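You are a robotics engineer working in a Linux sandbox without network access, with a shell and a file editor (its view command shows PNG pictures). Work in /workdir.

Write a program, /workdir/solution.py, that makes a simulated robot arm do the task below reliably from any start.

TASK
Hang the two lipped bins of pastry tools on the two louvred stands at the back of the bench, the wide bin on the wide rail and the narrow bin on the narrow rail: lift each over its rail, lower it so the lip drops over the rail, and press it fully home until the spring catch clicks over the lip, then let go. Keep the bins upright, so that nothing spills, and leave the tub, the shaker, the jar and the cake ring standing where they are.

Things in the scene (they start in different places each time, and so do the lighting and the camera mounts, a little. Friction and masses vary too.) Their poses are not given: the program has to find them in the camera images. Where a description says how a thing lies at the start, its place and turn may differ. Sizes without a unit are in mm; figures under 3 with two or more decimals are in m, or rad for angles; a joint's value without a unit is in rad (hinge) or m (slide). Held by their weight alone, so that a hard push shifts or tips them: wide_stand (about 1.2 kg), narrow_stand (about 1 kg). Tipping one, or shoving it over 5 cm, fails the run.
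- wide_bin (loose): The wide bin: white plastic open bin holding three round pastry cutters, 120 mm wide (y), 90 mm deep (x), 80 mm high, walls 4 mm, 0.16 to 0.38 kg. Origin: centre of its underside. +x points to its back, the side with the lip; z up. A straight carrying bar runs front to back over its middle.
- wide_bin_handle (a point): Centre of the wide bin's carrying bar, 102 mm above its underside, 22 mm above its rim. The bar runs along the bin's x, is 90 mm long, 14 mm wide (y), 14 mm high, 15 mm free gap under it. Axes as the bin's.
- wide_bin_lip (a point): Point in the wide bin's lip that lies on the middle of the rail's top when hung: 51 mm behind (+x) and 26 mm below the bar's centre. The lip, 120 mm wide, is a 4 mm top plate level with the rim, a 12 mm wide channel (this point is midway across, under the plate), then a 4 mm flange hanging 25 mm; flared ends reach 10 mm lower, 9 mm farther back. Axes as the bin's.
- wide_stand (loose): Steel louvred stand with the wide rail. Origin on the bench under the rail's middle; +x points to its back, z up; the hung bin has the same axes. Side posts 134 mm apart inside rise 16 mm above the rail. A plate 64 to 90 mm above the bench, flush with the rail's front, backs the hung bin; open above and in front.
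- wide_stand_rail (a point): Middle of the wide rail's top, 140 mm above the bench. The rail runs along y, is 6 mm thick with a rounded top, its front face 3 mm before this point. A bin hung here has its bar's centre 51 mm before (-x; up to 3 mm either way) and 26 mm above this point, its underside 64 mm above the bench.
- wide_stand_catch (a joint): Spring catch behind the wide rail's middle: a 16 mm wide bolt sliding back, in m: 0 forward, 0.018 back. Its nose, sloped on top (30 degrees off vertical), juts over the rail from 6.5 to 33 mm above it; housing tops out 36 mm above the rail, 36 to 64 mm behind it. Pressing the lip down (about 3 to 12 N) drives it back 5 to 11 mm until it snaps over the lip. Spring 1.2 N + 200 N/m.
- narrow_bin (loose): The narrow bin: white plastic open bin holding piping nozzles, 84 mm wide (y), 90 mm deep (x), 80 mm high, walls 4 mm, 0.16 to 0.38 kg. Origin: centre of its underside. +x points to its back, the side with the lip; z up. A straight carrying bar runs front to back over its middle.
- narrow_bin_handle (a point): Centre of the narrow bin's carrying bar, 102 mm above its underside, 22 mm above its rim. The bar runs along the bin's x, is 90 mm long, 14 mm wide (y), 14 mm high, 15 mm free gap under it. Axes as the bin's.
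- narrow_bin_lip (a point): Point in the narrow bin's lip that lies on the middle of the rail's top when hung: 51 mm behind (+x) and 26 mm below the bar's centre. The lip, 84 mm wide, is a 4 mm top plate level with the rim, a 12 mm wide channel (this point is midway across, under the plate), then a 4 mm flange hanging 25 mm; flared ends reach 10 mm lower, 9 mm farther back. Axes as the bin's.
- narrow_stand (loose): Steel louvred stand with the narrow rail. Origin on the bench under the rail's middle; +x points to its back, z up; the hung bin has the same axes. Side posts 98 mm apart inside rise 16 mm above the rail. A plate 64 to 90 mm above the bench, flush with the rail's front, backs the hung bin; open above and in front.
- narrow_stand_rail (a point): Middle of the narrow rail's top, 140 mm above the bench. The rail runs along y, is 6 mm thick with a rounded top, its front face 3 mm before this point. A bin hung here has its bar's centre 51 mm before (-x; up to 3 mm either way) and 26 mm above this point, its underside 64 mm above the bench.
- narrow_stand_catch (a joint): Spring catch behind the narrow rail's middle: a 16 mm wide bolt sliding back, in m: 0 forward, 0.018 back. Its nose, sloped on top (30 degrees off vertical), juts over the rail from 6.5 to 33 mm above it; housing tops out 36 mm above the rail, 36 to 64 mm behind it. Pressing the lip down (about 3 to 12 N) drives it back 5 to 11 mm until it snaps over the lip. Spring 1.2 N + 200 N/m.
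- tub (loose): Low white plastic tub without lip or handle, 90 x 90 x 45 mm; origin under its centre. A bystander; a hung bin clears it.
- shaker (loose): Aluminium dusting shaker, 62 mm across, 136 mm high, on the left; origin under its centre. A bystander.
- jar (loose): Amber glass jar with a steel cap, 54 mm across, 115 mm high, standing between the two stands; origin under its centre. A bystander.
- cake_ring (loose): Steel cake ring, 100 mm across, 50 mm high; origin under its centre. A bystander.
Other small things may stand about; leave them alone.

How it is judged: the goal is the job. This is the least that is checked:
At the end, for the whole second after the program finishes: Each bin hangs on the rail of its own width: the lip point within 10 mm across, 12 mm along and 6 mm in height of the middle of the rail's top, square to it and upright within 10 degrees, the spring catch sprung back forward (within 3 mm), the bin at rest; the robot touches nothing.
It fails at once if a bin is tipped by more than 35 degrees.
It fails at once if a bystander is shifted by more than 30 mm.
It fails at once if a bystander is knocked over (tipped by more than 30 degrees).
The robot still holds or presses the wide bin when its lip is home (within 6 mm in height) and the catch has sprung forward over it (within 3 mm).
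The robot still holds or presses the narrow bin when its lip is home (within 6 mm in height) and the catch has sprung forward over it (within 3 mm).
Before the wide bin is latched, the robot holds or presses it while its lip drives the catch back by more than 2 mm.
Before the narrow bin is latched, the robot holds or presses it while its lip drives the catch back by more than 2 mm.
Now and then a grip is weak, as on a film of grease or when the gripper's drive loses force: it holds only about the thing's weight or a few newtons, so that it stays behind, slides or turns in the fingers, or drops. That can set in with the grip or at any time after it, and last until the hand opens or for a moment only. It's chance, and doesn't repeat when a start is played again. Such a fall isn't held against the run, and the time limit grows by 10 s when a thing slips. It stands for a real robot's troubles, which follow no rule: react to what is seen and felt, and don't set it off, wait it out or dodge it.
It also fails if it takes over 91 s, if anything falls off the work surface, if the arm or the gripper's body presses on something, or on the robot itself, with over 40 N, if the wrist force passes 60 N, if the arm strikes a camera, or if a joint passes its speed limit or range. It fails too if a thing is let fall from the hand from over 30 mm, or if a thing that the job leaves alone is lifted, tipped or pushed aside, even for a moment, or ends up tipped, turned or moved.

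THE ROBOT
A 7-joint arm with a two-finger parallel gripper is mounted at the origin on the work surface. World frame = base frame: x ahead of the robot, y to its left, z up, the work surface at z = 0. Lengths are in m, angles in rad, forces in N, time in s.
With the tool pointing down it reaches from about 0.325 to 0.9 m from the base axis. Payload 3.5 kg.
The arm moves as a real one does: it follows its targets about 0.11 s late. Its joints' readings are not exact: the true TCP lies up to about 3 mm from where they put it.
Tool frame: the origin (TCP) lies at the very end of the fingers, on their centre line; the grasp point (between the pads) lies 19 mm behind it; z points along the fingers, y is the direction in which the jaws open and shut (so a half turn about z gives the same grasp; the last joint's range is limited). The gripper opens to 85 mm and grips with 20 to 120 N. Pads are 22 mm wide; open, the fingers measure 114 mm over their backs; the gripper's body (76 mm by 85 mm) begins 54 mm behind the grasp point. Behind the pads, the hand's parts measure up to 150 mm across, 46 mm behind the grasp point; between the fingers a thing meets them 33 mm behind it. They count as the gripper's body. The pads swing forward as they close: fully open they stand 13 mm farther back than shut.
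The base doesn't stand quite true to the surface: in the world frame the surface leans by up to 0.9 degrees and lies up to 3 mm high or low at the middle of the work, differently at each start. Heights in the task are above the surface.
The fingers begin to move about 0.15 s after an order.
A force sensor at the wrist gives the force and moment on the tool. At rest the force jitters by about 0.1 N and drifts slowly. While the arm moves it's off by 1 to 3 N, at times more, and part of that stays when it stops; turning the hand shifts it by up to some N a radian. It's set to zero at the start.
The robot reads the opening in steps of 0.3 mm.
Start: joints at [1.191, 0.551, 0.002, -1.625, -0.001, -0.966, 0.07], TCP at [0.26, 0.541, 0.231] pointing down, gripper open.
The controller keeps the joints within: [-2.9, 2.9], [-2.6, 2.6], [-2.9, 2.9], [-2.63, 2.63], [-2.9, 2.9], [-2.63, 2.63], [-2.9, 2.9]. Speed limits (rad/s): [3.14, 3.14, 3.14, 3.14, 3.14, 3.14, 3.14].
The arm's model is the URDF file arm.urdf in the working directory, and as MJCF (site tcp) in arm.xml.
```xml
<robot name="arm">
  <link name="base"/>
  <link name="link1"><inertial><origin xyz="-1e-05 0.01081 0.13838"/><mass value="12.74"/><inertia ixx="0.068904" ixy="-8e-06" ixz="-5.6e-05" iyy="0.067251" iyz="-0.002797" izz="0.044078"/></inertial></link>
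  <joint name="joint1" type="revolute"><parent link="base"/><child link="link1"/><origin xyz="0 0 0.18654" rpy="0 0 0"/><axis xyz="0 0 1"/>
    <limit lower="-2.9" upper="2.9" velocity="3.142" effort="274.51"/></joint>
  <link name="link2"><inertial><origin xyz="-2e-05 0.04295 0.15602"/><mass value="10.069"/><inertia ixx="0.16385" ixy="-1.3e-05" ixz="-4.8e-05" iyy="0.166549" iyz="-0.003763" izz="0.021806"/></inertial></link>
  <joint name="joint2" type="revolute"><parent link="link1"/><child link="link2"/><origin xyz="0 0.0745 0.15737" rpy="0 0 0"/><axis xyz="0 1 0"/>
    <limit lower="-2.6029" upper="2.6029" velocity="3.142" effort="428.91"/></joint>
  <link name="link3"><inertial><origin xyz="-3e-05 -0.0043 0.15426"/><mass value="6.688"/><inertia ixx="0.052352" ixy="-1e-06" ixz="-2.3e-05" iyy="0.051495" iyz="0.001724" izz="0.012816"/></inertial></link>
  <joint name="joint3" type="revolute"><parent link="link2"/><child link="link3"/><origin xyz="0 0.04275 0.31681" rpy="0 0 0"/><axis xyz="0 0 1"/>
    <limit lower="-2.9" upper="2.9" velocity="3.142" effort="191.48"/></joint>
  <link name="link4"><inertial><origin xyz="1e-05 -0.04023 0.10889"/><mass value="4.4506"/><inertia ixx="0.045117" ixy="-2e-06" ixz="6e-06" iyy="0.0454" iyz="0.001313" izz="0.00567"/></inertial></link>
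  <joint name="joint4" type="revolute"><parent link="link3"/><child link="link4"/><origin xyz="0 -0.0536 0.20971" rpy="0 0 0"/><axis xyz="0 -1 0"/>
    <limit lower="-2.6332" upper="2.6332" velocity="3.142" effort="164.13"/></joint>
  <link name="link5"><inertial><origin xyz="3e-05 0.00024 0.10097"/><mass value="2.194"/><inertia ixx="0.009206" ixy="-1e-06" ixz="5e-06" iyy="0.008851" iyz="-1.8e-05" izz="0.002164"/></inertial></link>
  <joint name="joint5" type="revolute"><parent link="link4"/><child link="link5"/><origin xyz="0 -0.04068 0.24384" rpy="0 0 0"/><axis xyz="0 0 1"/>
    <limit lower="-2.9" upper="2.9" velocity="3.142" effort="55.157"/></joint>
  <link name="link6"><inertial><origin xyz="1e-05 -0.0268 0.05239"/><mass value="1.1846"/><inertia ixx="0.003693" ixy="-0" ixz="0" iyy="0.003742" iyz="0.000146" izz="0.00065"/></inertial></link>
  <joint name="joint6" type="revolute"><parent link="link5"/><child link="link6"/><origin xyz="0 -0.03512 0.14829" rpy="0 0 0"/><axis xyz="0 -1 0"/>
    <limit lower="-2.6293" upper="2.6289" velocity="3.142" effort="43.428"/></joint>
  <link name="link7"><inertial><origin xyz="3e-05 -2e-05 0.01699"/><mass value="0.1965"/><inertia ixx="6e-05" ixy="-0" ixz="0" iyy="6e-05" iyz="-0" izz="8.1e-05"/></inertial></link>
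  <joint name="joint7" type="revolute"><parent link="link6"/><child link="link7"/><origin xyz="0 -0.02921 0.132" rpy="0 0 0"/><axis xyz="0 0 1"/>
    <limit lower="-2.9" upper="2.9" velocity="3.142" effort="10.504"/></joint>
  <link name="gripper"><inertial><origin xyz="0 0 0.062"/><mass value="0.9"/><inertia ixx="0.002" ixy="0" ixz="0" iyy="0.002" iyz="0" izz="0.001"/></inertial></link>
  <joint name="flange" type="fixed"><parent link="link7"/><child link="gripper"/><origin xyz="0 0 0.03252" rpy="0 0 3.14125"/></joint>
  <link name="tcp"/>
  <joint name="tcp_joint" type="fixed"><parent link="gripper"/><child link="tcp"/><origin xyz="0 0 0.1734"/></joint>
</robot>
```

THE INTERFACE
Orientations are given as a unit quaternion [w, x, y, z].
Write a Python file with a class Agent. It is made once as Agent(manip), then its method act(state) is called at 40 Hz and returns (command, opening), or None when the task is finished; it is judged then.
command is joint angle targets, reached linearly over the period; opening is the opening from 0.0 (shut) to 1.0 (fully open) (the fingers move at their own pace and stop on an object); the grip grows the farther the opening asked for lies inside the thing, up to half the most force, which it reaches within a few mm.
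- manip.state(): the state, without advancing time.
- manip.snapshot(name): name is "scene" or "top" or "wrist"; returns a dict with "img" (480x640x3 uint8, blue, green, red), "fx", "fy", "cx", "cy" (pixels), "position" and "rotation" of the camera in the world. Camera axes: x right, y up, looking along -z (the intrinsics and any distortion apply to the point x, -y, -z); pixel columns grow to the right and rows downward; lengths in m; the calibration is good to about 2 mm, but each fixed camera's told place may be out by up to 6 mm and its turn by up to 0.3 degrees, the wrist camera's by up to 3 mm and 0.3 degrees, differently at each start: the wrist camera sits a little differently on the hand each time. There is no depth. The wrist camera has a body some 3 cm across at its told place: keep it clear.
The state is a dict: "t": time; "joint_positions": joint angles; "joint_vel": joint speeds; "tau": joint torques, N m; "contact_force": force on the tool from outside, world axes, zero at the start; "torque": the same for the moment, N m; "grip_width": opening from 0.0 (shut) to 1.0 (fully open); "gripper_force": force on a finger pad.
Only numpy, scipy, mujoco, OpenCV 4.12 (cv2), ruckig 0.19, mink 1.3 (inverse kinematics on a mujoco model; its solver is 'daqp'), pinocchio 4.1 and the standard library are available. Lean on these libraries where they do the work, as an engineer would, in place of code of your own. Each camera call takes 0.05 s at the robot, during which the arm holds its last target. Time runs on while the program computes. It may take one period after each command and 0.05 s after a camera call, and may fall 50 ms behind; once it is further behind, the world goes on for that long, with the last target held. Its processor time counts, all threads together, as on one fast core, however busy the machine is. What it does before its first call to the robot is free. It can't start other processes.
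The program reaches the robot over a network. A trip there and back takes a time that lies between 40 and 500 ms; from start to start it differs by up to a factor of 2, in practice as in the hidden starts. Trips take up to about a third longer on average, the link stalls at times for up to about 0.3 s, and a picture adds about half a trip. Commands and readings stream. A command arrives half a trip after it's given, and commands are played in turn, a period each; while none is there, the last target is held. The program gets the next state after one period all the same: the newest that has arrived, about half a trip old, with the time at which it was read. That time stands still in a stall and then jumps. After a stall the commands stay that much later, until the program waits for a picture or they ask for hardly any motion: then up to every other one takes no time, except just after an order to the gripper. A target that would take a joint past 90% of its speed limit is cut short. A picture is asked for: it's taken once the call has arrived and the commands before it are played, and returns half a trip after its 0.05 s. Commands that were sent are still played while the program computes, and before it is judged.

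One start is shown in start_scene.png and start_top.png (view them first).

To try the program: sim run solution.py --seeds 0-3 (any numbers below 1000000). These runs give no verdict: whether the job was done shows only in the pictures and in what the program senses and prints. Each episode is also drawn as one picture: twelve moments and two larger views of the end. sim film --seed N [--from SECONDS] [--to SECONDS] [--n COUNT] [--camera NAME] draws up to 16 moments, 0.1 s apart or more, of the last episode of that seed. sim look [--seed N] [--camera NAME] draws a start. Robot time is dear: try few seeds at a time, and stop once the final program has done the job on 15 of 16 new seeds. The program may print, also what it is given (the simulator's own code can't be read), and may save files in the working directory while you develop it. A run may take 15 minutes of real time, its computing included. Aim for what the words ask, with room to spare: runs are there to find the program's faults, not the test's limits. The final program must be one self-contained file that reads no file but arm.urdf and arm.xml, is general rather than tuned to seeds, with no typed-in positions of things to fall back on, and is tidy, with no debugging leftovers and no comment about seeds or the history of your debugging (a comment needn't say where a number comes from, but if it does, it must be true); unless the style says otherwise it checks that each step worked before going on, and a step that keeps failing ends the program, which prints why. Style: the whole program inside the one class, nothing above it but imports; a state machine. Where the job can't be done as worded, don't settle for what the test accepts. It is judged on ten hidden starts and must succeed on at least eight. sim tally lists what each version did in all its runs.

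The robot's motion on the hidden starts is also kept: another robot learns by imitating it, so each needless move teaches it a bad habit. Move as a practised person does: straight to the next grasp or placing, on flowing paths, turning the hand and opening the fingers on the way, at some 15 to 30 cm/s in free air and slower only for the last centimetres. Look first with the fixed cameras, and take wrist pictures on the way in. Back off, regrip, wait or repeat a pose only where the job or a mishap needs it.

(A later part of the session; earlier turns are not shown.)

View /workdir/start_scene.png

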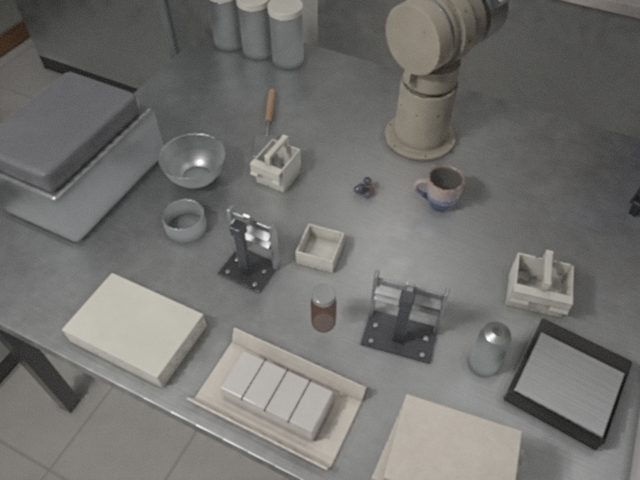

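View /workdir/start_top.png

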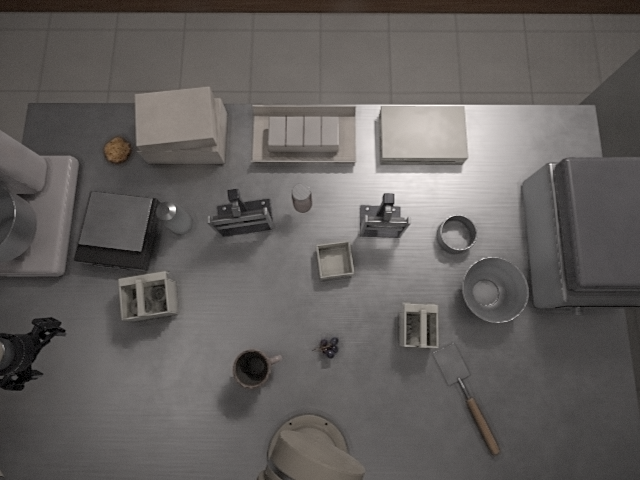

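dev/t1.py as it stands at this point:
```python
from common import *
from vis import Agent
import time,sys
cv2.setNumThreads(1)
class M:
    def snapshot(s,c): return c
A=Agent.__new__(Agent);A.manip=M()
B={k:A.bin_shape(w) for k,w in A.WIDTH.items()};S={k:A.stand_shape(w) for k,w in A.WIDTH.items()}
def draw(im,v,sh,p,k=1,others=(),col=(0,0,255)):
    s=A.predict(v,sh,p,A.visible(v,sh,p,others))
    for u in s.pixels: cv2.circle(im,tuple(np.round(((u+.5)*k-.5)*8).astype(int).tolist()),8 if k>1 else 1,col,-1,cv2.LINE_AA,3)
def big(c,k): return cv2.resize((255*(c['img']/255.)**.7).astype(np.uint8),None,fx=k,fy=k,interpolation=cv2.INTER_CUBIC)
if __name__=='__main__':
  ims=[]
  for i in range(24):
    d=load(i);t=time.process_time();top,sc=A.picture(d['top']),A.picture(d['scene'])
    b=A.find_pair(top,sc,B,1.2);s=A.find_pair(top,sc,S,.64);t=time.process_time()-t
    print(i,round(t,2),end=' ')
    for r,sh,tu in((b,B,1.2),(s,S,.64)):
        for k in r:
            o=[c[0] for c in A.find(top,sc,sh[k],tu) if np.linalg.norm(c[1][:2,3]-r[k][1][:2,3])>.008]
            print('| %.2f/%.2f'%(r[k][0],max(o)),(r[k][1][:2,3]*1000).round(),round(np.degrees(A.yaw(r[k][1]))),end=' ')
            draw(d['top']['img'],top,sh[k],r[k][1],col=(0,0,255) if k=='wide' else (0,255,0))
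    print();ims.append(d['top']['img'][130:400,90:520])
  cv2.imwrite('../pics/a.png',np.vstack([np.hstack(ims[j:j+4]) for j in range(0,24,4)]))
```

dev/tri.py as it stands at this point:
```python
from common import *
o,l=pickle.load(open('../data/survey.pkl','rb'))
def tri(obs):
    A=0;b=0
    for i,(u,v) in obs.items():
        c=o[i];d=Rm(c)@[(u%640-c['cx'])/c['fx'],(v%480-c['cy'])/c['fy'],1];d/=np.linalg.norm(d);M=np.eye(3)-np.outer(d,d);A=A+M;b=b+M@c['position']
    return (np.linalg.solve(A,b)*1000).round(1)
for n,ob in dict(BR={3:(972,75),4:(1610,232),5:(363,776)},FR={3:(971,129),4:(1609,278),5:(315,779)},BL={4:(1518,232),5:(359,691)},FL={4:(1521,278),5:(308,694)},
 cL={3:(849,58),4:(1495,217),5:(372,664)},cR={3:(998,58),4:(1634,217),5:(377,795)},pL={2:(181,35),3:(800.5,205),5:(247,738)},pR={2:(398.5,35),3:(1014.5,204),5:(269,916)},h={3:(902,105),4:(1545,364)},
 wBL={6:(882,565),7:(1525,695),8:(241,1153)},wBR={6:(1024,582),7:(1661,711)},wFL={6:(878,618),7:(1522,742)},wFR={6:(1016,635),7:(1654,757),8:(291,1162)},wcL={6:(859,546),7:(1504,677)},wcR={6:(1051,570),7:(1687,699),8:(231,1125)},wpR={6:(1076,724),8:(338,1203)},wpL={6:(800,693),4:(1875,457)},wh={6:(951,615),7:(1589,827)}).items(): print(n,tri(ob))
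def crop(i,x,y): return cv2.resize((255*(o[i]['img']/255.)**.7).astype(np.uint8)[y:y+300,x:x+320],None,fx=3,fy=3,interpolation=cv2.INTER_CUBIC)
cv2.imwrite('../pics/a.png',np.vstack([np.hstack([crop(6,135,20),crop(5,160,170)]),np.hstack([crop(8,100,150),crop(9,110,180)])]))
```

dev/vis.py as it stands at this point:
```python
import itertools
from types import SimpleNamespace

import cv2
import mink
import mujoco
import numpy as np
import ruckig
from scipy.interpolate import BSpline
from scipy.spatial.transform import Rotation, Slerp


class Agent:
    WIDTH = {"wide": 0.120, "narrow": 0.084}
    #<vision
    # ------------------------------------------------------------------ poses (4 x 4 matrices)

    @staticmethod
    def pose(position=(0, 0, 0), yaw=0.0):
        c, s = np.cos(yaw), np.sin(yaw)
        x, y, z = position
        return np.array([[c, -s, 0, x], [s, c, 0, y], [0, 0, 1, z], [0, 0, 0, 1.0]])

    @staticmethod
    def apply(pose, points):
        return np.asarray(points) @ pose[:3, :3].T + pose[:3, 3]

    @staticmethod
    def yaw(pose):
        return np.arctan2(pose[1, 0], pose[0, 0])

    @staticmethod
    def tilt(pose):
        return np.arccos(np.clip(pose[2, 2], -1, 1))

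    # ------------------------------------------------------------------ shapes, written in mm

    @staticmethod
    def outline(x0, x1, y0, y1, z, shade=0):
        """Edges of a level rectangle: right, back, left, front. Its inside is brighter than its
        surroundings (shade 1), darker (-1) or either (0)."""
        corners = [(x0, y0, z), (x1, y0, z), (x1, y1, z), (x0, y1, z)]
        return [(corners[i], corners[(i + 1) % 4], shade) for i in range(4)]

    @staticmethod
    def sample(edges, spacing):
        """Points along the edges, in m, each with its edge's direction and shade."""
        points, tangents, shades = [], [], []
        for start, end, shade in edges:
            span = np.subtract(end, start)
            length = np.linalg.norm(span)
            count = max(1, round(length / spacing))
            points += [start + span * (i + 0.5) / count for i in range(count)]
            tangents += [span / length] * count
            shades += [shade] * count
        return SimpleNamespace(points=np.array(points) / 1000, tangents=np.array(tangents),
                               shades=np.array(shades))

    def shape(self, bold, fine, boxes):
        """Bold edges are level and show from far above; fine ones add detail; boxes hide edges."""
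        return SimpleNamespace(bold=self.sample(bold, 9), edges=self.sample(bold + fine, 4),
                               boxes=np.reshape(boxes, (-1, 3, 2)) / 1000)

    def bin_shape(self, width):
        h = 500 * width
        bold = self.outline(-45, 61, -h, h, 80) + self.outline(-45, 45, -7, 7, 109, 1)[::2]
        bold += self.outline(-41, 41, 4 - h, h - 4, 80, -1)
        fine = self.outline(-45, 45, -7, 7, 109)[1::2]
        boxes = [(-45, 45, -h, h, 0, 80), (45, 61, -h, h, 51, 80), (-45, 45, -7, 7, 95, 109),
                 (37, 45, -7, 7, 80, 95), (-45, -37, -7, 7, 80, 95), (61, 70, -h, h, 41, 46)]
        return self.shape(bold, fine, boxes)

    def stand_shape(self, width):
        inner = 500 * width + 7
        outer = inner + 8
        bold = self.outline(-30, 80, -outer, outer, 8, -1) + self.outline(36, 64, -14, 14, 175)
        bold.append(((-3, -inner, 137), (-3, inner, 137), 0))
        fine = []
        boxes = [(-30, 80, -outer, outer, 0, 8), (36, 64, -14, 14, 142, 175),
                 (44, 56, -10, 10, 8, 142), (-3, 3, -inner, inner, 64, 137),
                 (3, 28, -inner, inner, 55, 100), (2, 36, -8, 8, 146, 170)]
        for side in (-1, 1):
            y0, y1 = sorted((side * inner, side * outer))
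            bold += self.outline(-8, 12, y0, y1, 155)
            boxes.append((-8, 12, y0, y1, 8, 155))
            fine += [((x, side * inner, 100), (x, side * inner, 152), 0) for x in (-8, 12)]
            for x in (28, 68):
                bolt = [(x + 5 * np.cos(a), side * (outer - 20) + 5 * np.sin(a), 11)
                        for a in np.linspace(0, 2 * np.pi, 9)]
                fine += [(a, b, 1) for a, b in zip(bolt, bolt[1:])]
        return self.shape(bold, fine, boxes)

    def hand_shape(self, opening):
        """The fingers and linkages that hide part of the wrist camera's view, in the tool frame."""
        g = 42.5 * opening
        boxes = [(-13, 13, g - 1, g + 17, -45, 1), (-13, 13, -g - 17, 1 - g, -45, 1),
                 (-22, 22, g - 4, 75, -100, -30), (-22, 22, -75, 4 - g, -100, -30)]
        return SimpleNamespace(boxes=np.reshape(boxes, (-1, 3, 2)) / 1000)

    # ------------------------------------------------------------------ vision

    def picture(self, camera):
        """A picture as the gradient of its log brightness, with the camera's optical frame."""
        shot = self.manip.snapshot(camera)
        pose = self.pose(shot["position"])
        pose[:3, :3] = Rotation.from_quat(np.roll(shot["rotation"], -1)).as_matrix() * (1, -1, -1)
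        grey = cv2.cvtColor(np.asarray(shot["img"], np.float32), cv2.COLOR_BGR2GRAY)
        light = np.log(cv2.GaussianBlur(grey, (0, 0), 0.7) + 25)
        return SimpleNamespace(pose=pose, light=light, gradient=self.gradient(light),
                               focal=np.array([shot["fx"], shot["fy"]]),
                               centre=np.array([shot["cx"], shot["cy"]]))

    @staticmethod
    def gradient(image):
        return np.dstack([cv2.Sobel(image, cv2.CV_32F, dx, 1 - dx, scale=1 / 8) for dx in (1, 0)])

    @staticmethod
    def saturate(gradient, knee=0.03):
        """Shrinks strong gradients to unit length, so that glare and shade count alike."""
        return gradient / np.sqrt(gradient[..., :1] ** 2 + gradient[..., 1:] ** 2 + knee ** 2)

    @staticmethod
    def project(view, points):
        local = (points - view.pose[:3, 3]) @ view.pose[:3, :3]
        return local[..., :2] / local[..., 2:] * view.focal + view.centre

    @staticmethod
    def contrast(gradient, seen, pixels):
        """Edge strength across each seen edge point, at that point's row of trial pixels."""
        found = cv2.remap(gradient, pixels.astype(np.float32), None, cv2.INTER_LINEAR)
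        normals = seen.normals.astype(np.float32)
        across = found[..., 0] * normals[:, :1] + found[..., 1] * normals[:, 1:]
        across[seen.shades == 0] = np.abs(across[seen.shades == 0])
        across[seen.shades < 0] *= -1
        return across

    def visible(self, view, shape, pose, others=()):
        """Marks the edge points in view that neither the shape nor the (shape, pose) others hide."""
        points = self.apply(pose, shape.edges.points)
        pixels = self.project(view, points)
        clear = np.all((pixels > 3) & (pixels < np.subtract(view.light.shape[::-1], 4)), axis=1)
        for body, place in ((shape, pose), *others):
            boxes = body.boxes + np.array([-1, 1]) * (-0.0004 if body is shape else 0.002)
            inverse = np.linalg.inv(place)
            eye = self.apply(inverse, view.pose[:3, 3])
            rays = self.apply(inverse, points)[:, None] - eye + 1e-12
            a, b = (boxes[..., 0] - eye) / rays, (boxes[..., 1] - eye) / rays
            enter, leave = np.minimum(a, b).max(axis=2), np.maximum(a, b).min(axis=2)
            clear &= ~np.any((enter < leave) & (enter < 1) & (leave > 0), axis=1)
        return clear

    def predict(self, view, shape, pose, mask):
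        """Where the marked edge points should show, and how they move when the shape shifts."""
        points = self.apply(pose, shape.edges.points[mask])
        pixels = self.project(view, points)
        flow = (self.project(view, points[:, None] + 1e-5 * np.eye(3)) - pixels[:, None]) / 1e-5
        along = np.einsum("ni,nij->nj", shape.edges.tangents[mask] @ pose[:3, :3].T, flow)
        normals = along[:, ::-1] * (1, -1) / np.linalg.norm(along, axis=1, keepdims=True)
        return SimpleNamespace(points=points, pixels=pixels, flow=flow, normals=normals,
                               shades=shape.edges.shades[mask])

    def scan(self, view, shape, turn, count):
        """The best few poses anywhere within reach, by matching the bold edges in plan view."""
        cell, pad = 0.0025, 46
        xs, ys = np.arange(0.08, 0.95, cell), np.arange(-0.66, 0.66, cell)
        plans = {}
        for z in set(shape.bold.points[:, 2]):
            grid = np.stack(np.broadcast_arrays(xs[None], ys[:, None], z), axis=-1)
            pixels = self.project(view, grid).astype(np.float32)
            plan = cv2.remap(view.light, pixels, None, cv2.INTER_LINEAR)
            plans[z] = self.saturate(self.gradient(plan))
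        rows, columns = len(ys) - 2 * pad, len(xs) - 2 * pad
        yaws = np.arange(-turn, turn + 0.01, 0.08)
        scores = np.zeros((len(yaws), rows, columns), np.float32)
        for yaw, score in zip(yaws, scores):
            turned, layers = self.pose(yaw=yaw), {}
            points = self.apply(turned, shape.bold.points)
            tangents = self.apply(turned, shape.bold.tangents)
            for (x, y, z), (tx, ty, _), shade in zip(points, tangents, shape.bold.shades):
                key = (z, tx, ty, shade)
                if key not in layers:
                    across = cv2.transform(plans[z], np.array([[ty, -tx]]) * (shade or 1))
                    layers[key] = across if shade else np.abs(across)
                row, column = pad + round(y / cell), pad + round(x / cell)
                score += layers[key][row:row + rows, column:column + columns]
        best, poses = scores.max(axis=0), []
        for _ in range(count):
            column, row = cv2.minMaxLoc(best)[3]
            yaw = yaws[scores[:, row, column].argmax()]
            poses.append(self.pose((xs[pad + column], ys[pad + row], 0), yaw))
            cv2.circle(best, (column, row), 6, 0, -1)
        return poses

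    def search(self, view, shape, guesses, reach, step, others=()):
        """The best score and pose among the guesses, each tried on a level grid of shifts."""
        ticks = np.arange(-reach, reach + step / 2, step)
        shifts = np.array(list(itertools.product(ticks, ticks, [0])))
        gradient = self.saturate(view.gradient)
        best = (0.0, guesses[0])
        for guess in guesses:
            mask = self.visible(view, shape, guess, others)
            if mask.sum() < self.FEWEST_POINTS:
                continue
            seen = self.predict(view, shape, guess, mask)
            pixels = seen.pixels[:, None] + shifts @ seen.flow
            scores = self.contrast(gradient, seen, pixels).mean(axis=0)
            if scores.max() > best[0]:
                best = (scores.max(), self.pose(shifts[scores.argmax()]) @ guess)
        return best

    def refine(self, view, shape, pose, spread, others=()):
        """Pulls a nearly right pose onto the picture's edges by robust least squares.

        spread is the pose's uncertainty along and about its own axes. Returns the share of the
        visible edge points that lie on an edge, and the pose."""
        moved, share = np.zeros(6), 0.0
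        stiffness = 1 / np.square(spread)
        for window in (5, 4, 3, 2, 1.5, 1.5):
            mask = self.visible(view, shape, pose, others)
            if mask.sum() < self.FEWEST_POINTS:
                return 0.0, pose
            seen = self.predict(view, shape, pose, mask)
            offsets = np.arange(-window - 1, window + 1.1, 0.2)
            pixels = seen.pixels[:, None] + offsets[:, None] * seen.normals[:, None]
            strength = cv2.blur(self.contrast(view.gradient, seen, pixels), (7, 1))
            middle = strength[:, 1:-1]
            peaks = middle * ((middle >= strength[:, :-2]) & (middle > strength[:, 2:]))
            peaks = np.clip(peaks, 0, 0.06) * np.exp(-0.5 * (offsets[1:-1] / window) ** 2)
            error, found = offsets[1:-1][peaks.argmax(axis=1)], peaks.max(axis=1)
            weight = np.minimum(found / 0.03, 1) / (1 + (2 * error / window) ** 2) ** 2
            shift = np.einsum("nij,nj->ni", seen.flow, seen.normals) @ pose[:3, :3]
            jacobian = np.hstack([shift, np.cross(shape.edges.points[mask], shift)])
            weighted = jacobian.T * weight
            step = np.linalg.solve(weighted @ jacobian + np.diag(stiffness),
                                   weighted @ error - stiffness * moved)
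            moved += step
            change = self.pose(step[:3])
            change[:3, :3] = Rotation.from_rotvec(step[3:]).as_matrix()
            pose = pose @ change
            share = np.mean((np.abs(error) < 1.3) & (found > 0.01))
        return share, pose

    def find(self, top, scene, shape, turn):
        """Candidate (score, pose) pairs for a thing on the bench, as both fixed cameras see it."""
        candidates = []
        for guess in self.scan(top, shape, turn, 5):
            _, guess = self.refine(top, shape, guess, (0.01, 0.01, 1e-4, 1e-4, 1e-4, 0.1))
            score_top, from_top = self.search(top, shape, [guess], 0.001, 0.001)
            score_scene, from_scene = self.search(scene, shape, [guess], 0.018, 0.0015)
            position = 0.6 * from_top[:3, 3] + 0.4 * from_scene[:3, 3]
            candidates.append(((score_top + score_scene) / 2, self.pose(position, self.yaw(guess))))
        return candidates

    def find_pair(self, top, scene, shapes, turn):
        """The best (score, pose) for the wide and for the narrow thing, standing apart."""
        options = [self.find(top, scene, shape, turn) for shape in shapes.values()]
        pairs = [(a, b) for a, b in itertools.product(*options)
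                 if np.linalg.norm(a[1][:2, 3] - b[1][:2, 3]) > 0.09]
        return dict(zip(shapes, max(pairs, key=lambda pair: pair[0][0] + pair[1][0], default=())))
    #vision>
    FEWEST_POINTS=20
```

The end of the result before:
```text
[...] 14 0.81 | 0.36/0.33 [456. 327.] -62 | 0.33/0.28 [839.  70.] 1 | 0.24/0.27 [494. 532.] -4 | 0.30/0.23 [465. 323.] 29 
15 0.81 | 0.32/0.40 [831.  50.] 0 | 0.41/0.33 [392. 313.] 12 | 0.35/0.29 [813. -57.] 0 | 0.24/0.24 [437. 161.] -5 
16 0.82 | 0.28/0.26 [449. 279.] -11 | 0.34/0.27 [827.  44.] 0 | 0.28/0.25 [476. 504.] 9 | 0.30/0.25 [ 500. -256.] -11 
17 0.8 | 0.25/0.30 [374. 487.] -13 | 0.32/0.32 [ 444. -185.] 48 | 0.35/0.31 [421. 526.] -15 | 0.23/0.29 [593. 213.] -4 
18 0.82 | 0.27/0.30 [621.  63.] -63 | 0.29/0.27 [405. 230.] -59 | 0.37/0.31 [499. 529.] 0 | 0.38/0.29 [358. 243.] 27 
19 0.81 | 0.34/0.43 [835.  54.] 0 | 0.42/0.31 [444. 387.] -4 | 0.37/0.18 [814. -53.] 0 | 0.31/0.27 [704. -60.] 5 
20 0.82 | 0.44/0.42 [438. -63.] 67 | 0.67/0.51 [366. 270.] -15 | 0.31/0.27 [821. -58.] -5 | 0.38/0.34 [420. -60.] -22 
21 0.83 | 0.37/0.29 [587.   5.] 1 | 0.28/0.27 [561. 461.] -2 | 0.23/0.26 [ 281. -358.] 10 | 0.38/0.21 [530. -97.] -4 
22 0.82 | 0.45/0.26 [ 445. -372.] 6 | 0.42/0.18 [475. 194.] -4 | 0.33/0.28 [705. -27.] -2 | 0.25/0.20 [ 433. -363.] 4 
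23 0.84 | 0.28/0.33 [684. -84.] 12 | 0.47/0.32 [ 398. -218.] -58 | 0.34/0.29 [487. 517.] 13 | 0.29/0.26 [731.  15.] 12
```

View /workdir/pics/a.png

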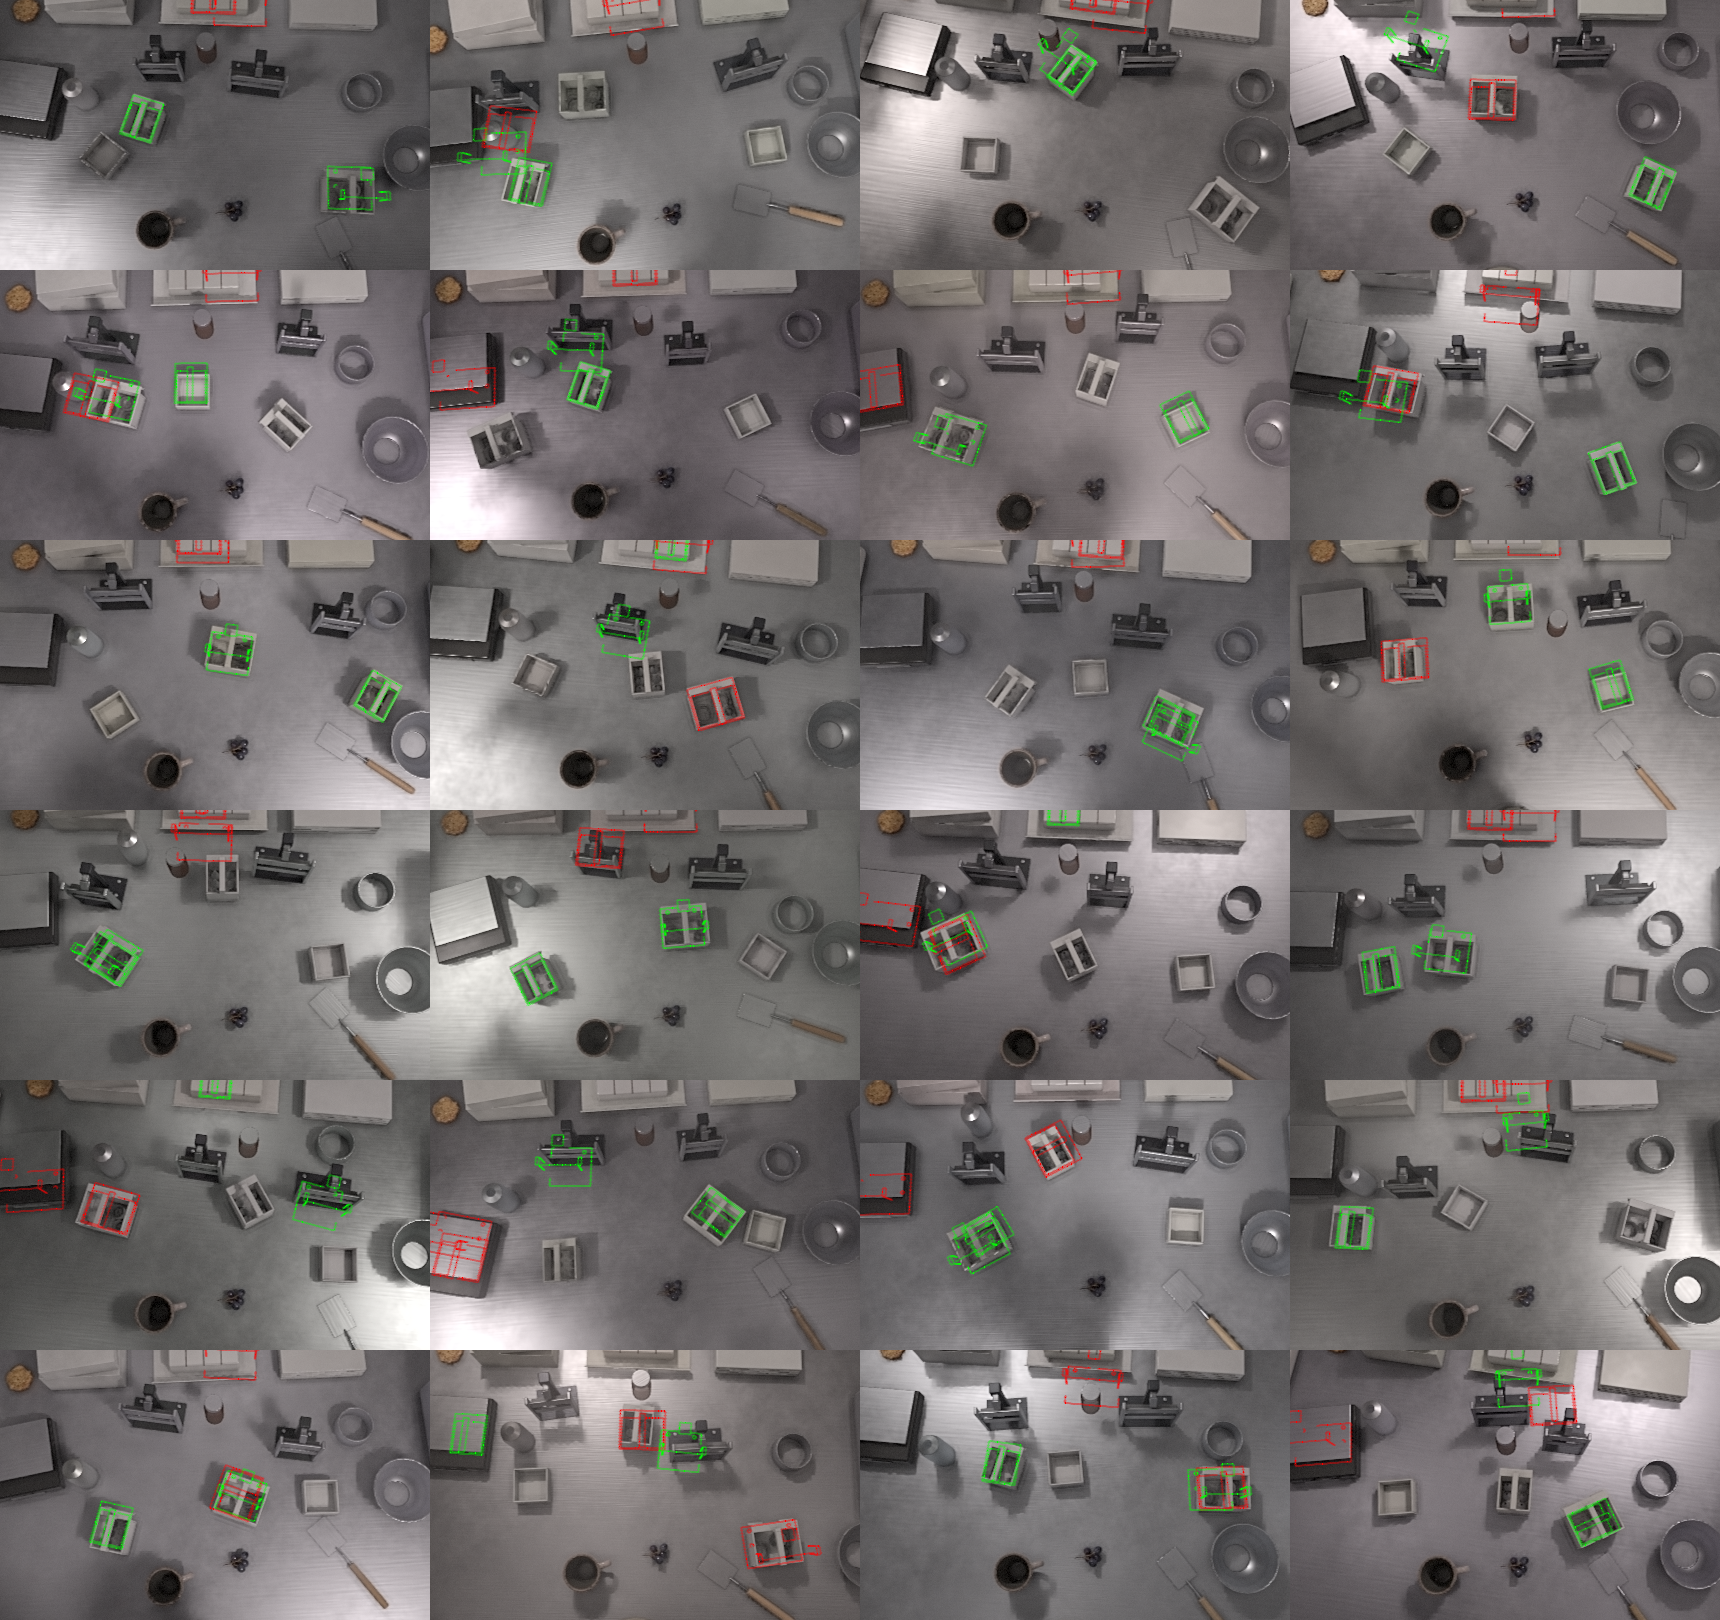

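```bash
cd /workdir/dev; sed -i 's/np.array(\[\[ty, -tx\]\])/np.array([[-ty, tx]])/' vis.py; export OMP_NUM_THREADS=1 OPENBLAS_NUM_THREADS=1; python t1.py
cat > t2.py <<'E'
from t1 import *
np.set_printoptions(suppress=True,precision=1)
o,l=pickle.load(open('../data/survey.pkl','rb'))
ns=(S['narrow'],A.pose((.622,.148,0),0));ws=(S['wide'],A.pose((.59,-.108,0),-.11));nb=(B['narrow'],A.pose((.486,.192,0),-.28));wb=(B['wide'],A.pose((.31,-.34,0),0))
ims=[]
for i,(sh,g) in ((2,ns),(3,ns),(4,ns),(5,ns),(6,ws),(7,ws),(8,ws),(9,ws),(0,nb),(1,nb),(2,nb),(10,wb),(12,wb)):
    v=A.picture(o[i]);t=time.process_time()
    sc,p=A.search(v,sh,[g@A.pose((0,0,z),y) for z in(-.005,0,.005) for y in (-.04,-.02,0,.02,.04)],.015,.001)
    s,p=A.refine(v,sh,p,(.005,.005,.005,.01,.01,.05))
    print(i,'%.2f %.2f %.2f'%(sc,s,time.process_time()-t),A.apply(p,[0,0,.14 if sh in S.values() else .102])*1000 if 0 else A.apply(p,[0,0,.12])*1000,Ro.from_matrix(p[:3,:3]).as_euler('xyz',degrees=True))
    im=big(o[i],2);draw(im,v,sh,p,2);u=A.project(v,A.apply(p,[0.02,0,.08]));x,y=np.clip((u*2-320).astype(int),0,(640,320));ims.append(im[y:y+640,x:x+640])
cv2.imwrite('../pics/b.png',np.vstack([np.hstack([ims[i] for i in r]) for r in ((1,3,4),(6,7,12))]))
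E
python t2.py
```

View /workdir/pics/b.png

```text
0 0.99 | 0.80/0.64 [ 311. -343.] -1 | 0.81/0.69 [487. 192.] -16 | 0.74/0.66 [ 591. -107.] -6 | 0.71/0.57 [622. 149.] 1 
1 0.94 | 0.80/0.52 [594. 148.] -3 | 0.86/0.60 [380. 312.] -18 | 0.70/0.68 [ 603. -296.] 13 | 0.65/0.59 [592. 336.] -6 
2 0.99 | 0.73/0.60 [ 312. -368.] -31 | 0.81/0.72 [609.  52.] -28 | 0.73/0.50 [ 658. -145.] 9 | 0.72/0.56 [590. 226.] 3 
3 1.01 | 0.78/0.56 [532.  30.] -1 | 0.71/0.51 [ 309. -377.] -24 | 0.65/0.63 [ 650. -204.] 1 | 0.64/0.46 [612. 230.] -9 
4 0.95 | 0.85/0.56 [483. 258.] -15 | 0.84/0.67 [ 412. -195.] 45 | 0.69/0.66 [632. 293.] -10 | 0.71/0.65 [ 631. -235.] -8 
5 0.87 | 0.79/0.72 [367. 374.] 22 | 0.83/0.75 [503. 142.] -19 | 0.73/0.64 [638. 160.] -3 | 0.73/0.43 [ 584. -122.] 1 
6 0.93 | 0.83/0.68 [397. 307.] -20 | 0.84/0.70 [541. -65.] -20 | 0.75/0.66 [590. 153.] -2 | 0.74/0.53 [ 671. -177.] -4 
7 0.91 | 0.85/0.69 [459. 300.] -5 | 0.77/0.61 [ 320. -273.] 25 | 0.70/0.62 [ 577. -137.] 11 | 0.79/0.66 [538. 135.] 5 
8 0.91 | 0.84/0.52 [521. -36.] -11 | 0.83/0.66 [ 396. -414.] -32 | 0.66/0.52 [671. 260.] 1 | 0.67/0.61 [ 587. -314.] -14 
9 0.91 | 0.82/0.54 [ 408. -180.] 21 | 0.84/0.74 [465.   3.] 11 | 0.75/0.62 [ 560. -249.] -8 | 0.73/0.59 [585.  92.] -5 
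10 0.9 | 0.82/0.51 [ 363. -231.] -20 | 0.84/0.71 [397. 191.] -30 | 0.75/0.54 [ 572. -136.] -1 | 0.73/0.50 [652. 140.] 6 
11 0.95 | 0.86/0.53 [618.   4.] 3 | 0.78/0.59 [469. 292.] 6 | 0.71/0.64 [ 596. -262.] 5 | 0.71/0.57 [650. 248.] -1 
12 0.9 | 0.75/0.50 [413. 288.] -32 | 0.86/0.63 [624.  -3.] 1 | 0.71/0.57 [ 650. -159.] -7 | 0.78/0.54 [569. 329.] -8 
13 0.9 | 0.82/0.72 [491. -89.] 4 | 0.84/0.74 [363. 298.] 28 | 0.72/0.54 [ 621. -179.] -3 | 0.72/0.46 [664. 141.] -8 
14 0.86 | 0.78/0.51 [460. 334.] 27 | 0.85/0.73 [441.  19.] 28 | 0.72/0.64 [646. 241.] -4 | 0.73/0.68 [603. -59.] -2 
15 0.9 | 0.80/0.61 [440. 141.] -4 | 0.82/0.71 [388. 323.] 14 | 0.75/0.65 [ 612. -292.] 3 | 0.76/0.55 [565. 231.] 3 
16 0.9 | 0.83/0.56 [452. 298.] -10 | 0.83/0.59 [509. -73.] 33 | 0.73/0.65 [ 536. -263.] -5 | 0.72/0.51 [583.  67.] -4 
17 0.88 | 0.81/0.51 [ 445. -167.] -42 | 0.81/0.58 [352. 231.] 0 | 0.70/0.62 [636. 187.] 0 | 0.72/0.51 [ 628. -155.] 3 
18 0.89 | 0.82/0.69 [382. 247.] 27 | 0.85/0.71 [616.  64.] 27 | 0.72/0.57 [ 590. -230.] -10 | 0.65/0.60 [561. 254.] 1 
19 0.9 | 0.80/0.71 [ 433. -365.] -18 | 0.85/0.72 [444. 403.] -3 | 0.77/0.66 [ 650. -113.] -9 | 0.70/0.55 [548. 241.] 3 
20 0.87 | 0.85/0.70 [421. -63.] -23 | 0.87/0.58 [356. 272.] -15 | 0.74/0.66 [655. 163.] -11 | 0.68/0.57 [ 551. -224.] -10 
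21 0.88 | 0.77/0.63 [ 298. -352.] 8 | 0.83/0.73 [599.  20.] -4 | 0.72/0.61 [ 538. -146.] 5 | 0.70/0.54 [648. 242.] 9 
22 0.9 | 0.75/0.59 [ 446. -380.] 2 | 0.81/0.69 [476. 197.] -13 | 0.69/0.63 [ 634. -176.] 3 | 0.73/0.66 [603. 205.] 9 
23 0.9 | 0.80/0.70 [ 403. -225.] 33 | 0.81/0.72 [445. -16.] 4 | 0.72/0.64 [647.  49.] 11 | 0.65/0.48 [ 605. -125.] 2 
2 0.51 0.58 0.04 [623.2 151.9 125.1] [-0.1 -0.   0.1]
3 0.72 0.61 0.05 [623.9 148.  124.8] [ 0.5  0.3 -0.3]
4 0.74 0.70 0.06 [622.  150.  122.6] [ 0.3 -0.6 -0.2]
5 0.70 0.70 0.06 [621.6 148.1 125.8] [ 0.3 -0.1 -0.1]
6 0.74 0.77 0.06 [ 590.2 -107.1  123.3] [ 0.2 -0.2 -6.7]
7 0.68 0.73 0.07 [ 589.8 -105.8  120.8] [ 0.3 -0.8 -6.8]
8 0.60 0.68 0.07 [ 591.8 -108.2  124.8] [ 0.2 -0.3 -7.1]
9 0.56 0.69 0.06 [ 594.  -109.6  119.3] [ 0.1  0.5 -6.5]
0 0.92 0.95 0.06 [487.9 188.7 126.5] [  0.2  -0.1 -16.4]
1 0.79 0.88 0.06 [488.3 189.  126.6] [  0.6  -0.3 -16.4]
2 0.86 0.91 0.06 [488.3 189.5 126.6] [  0.5  -0.  -16.5]
10 0.64 0.76 0.06 [ 312.3 -343.3  121.3] [-0.  -0.3 -2.3]
12 0.77 0.93 0.07 [ 310.7 -343.4  121.9] [ 0.5 -0.2 -2.3]
```

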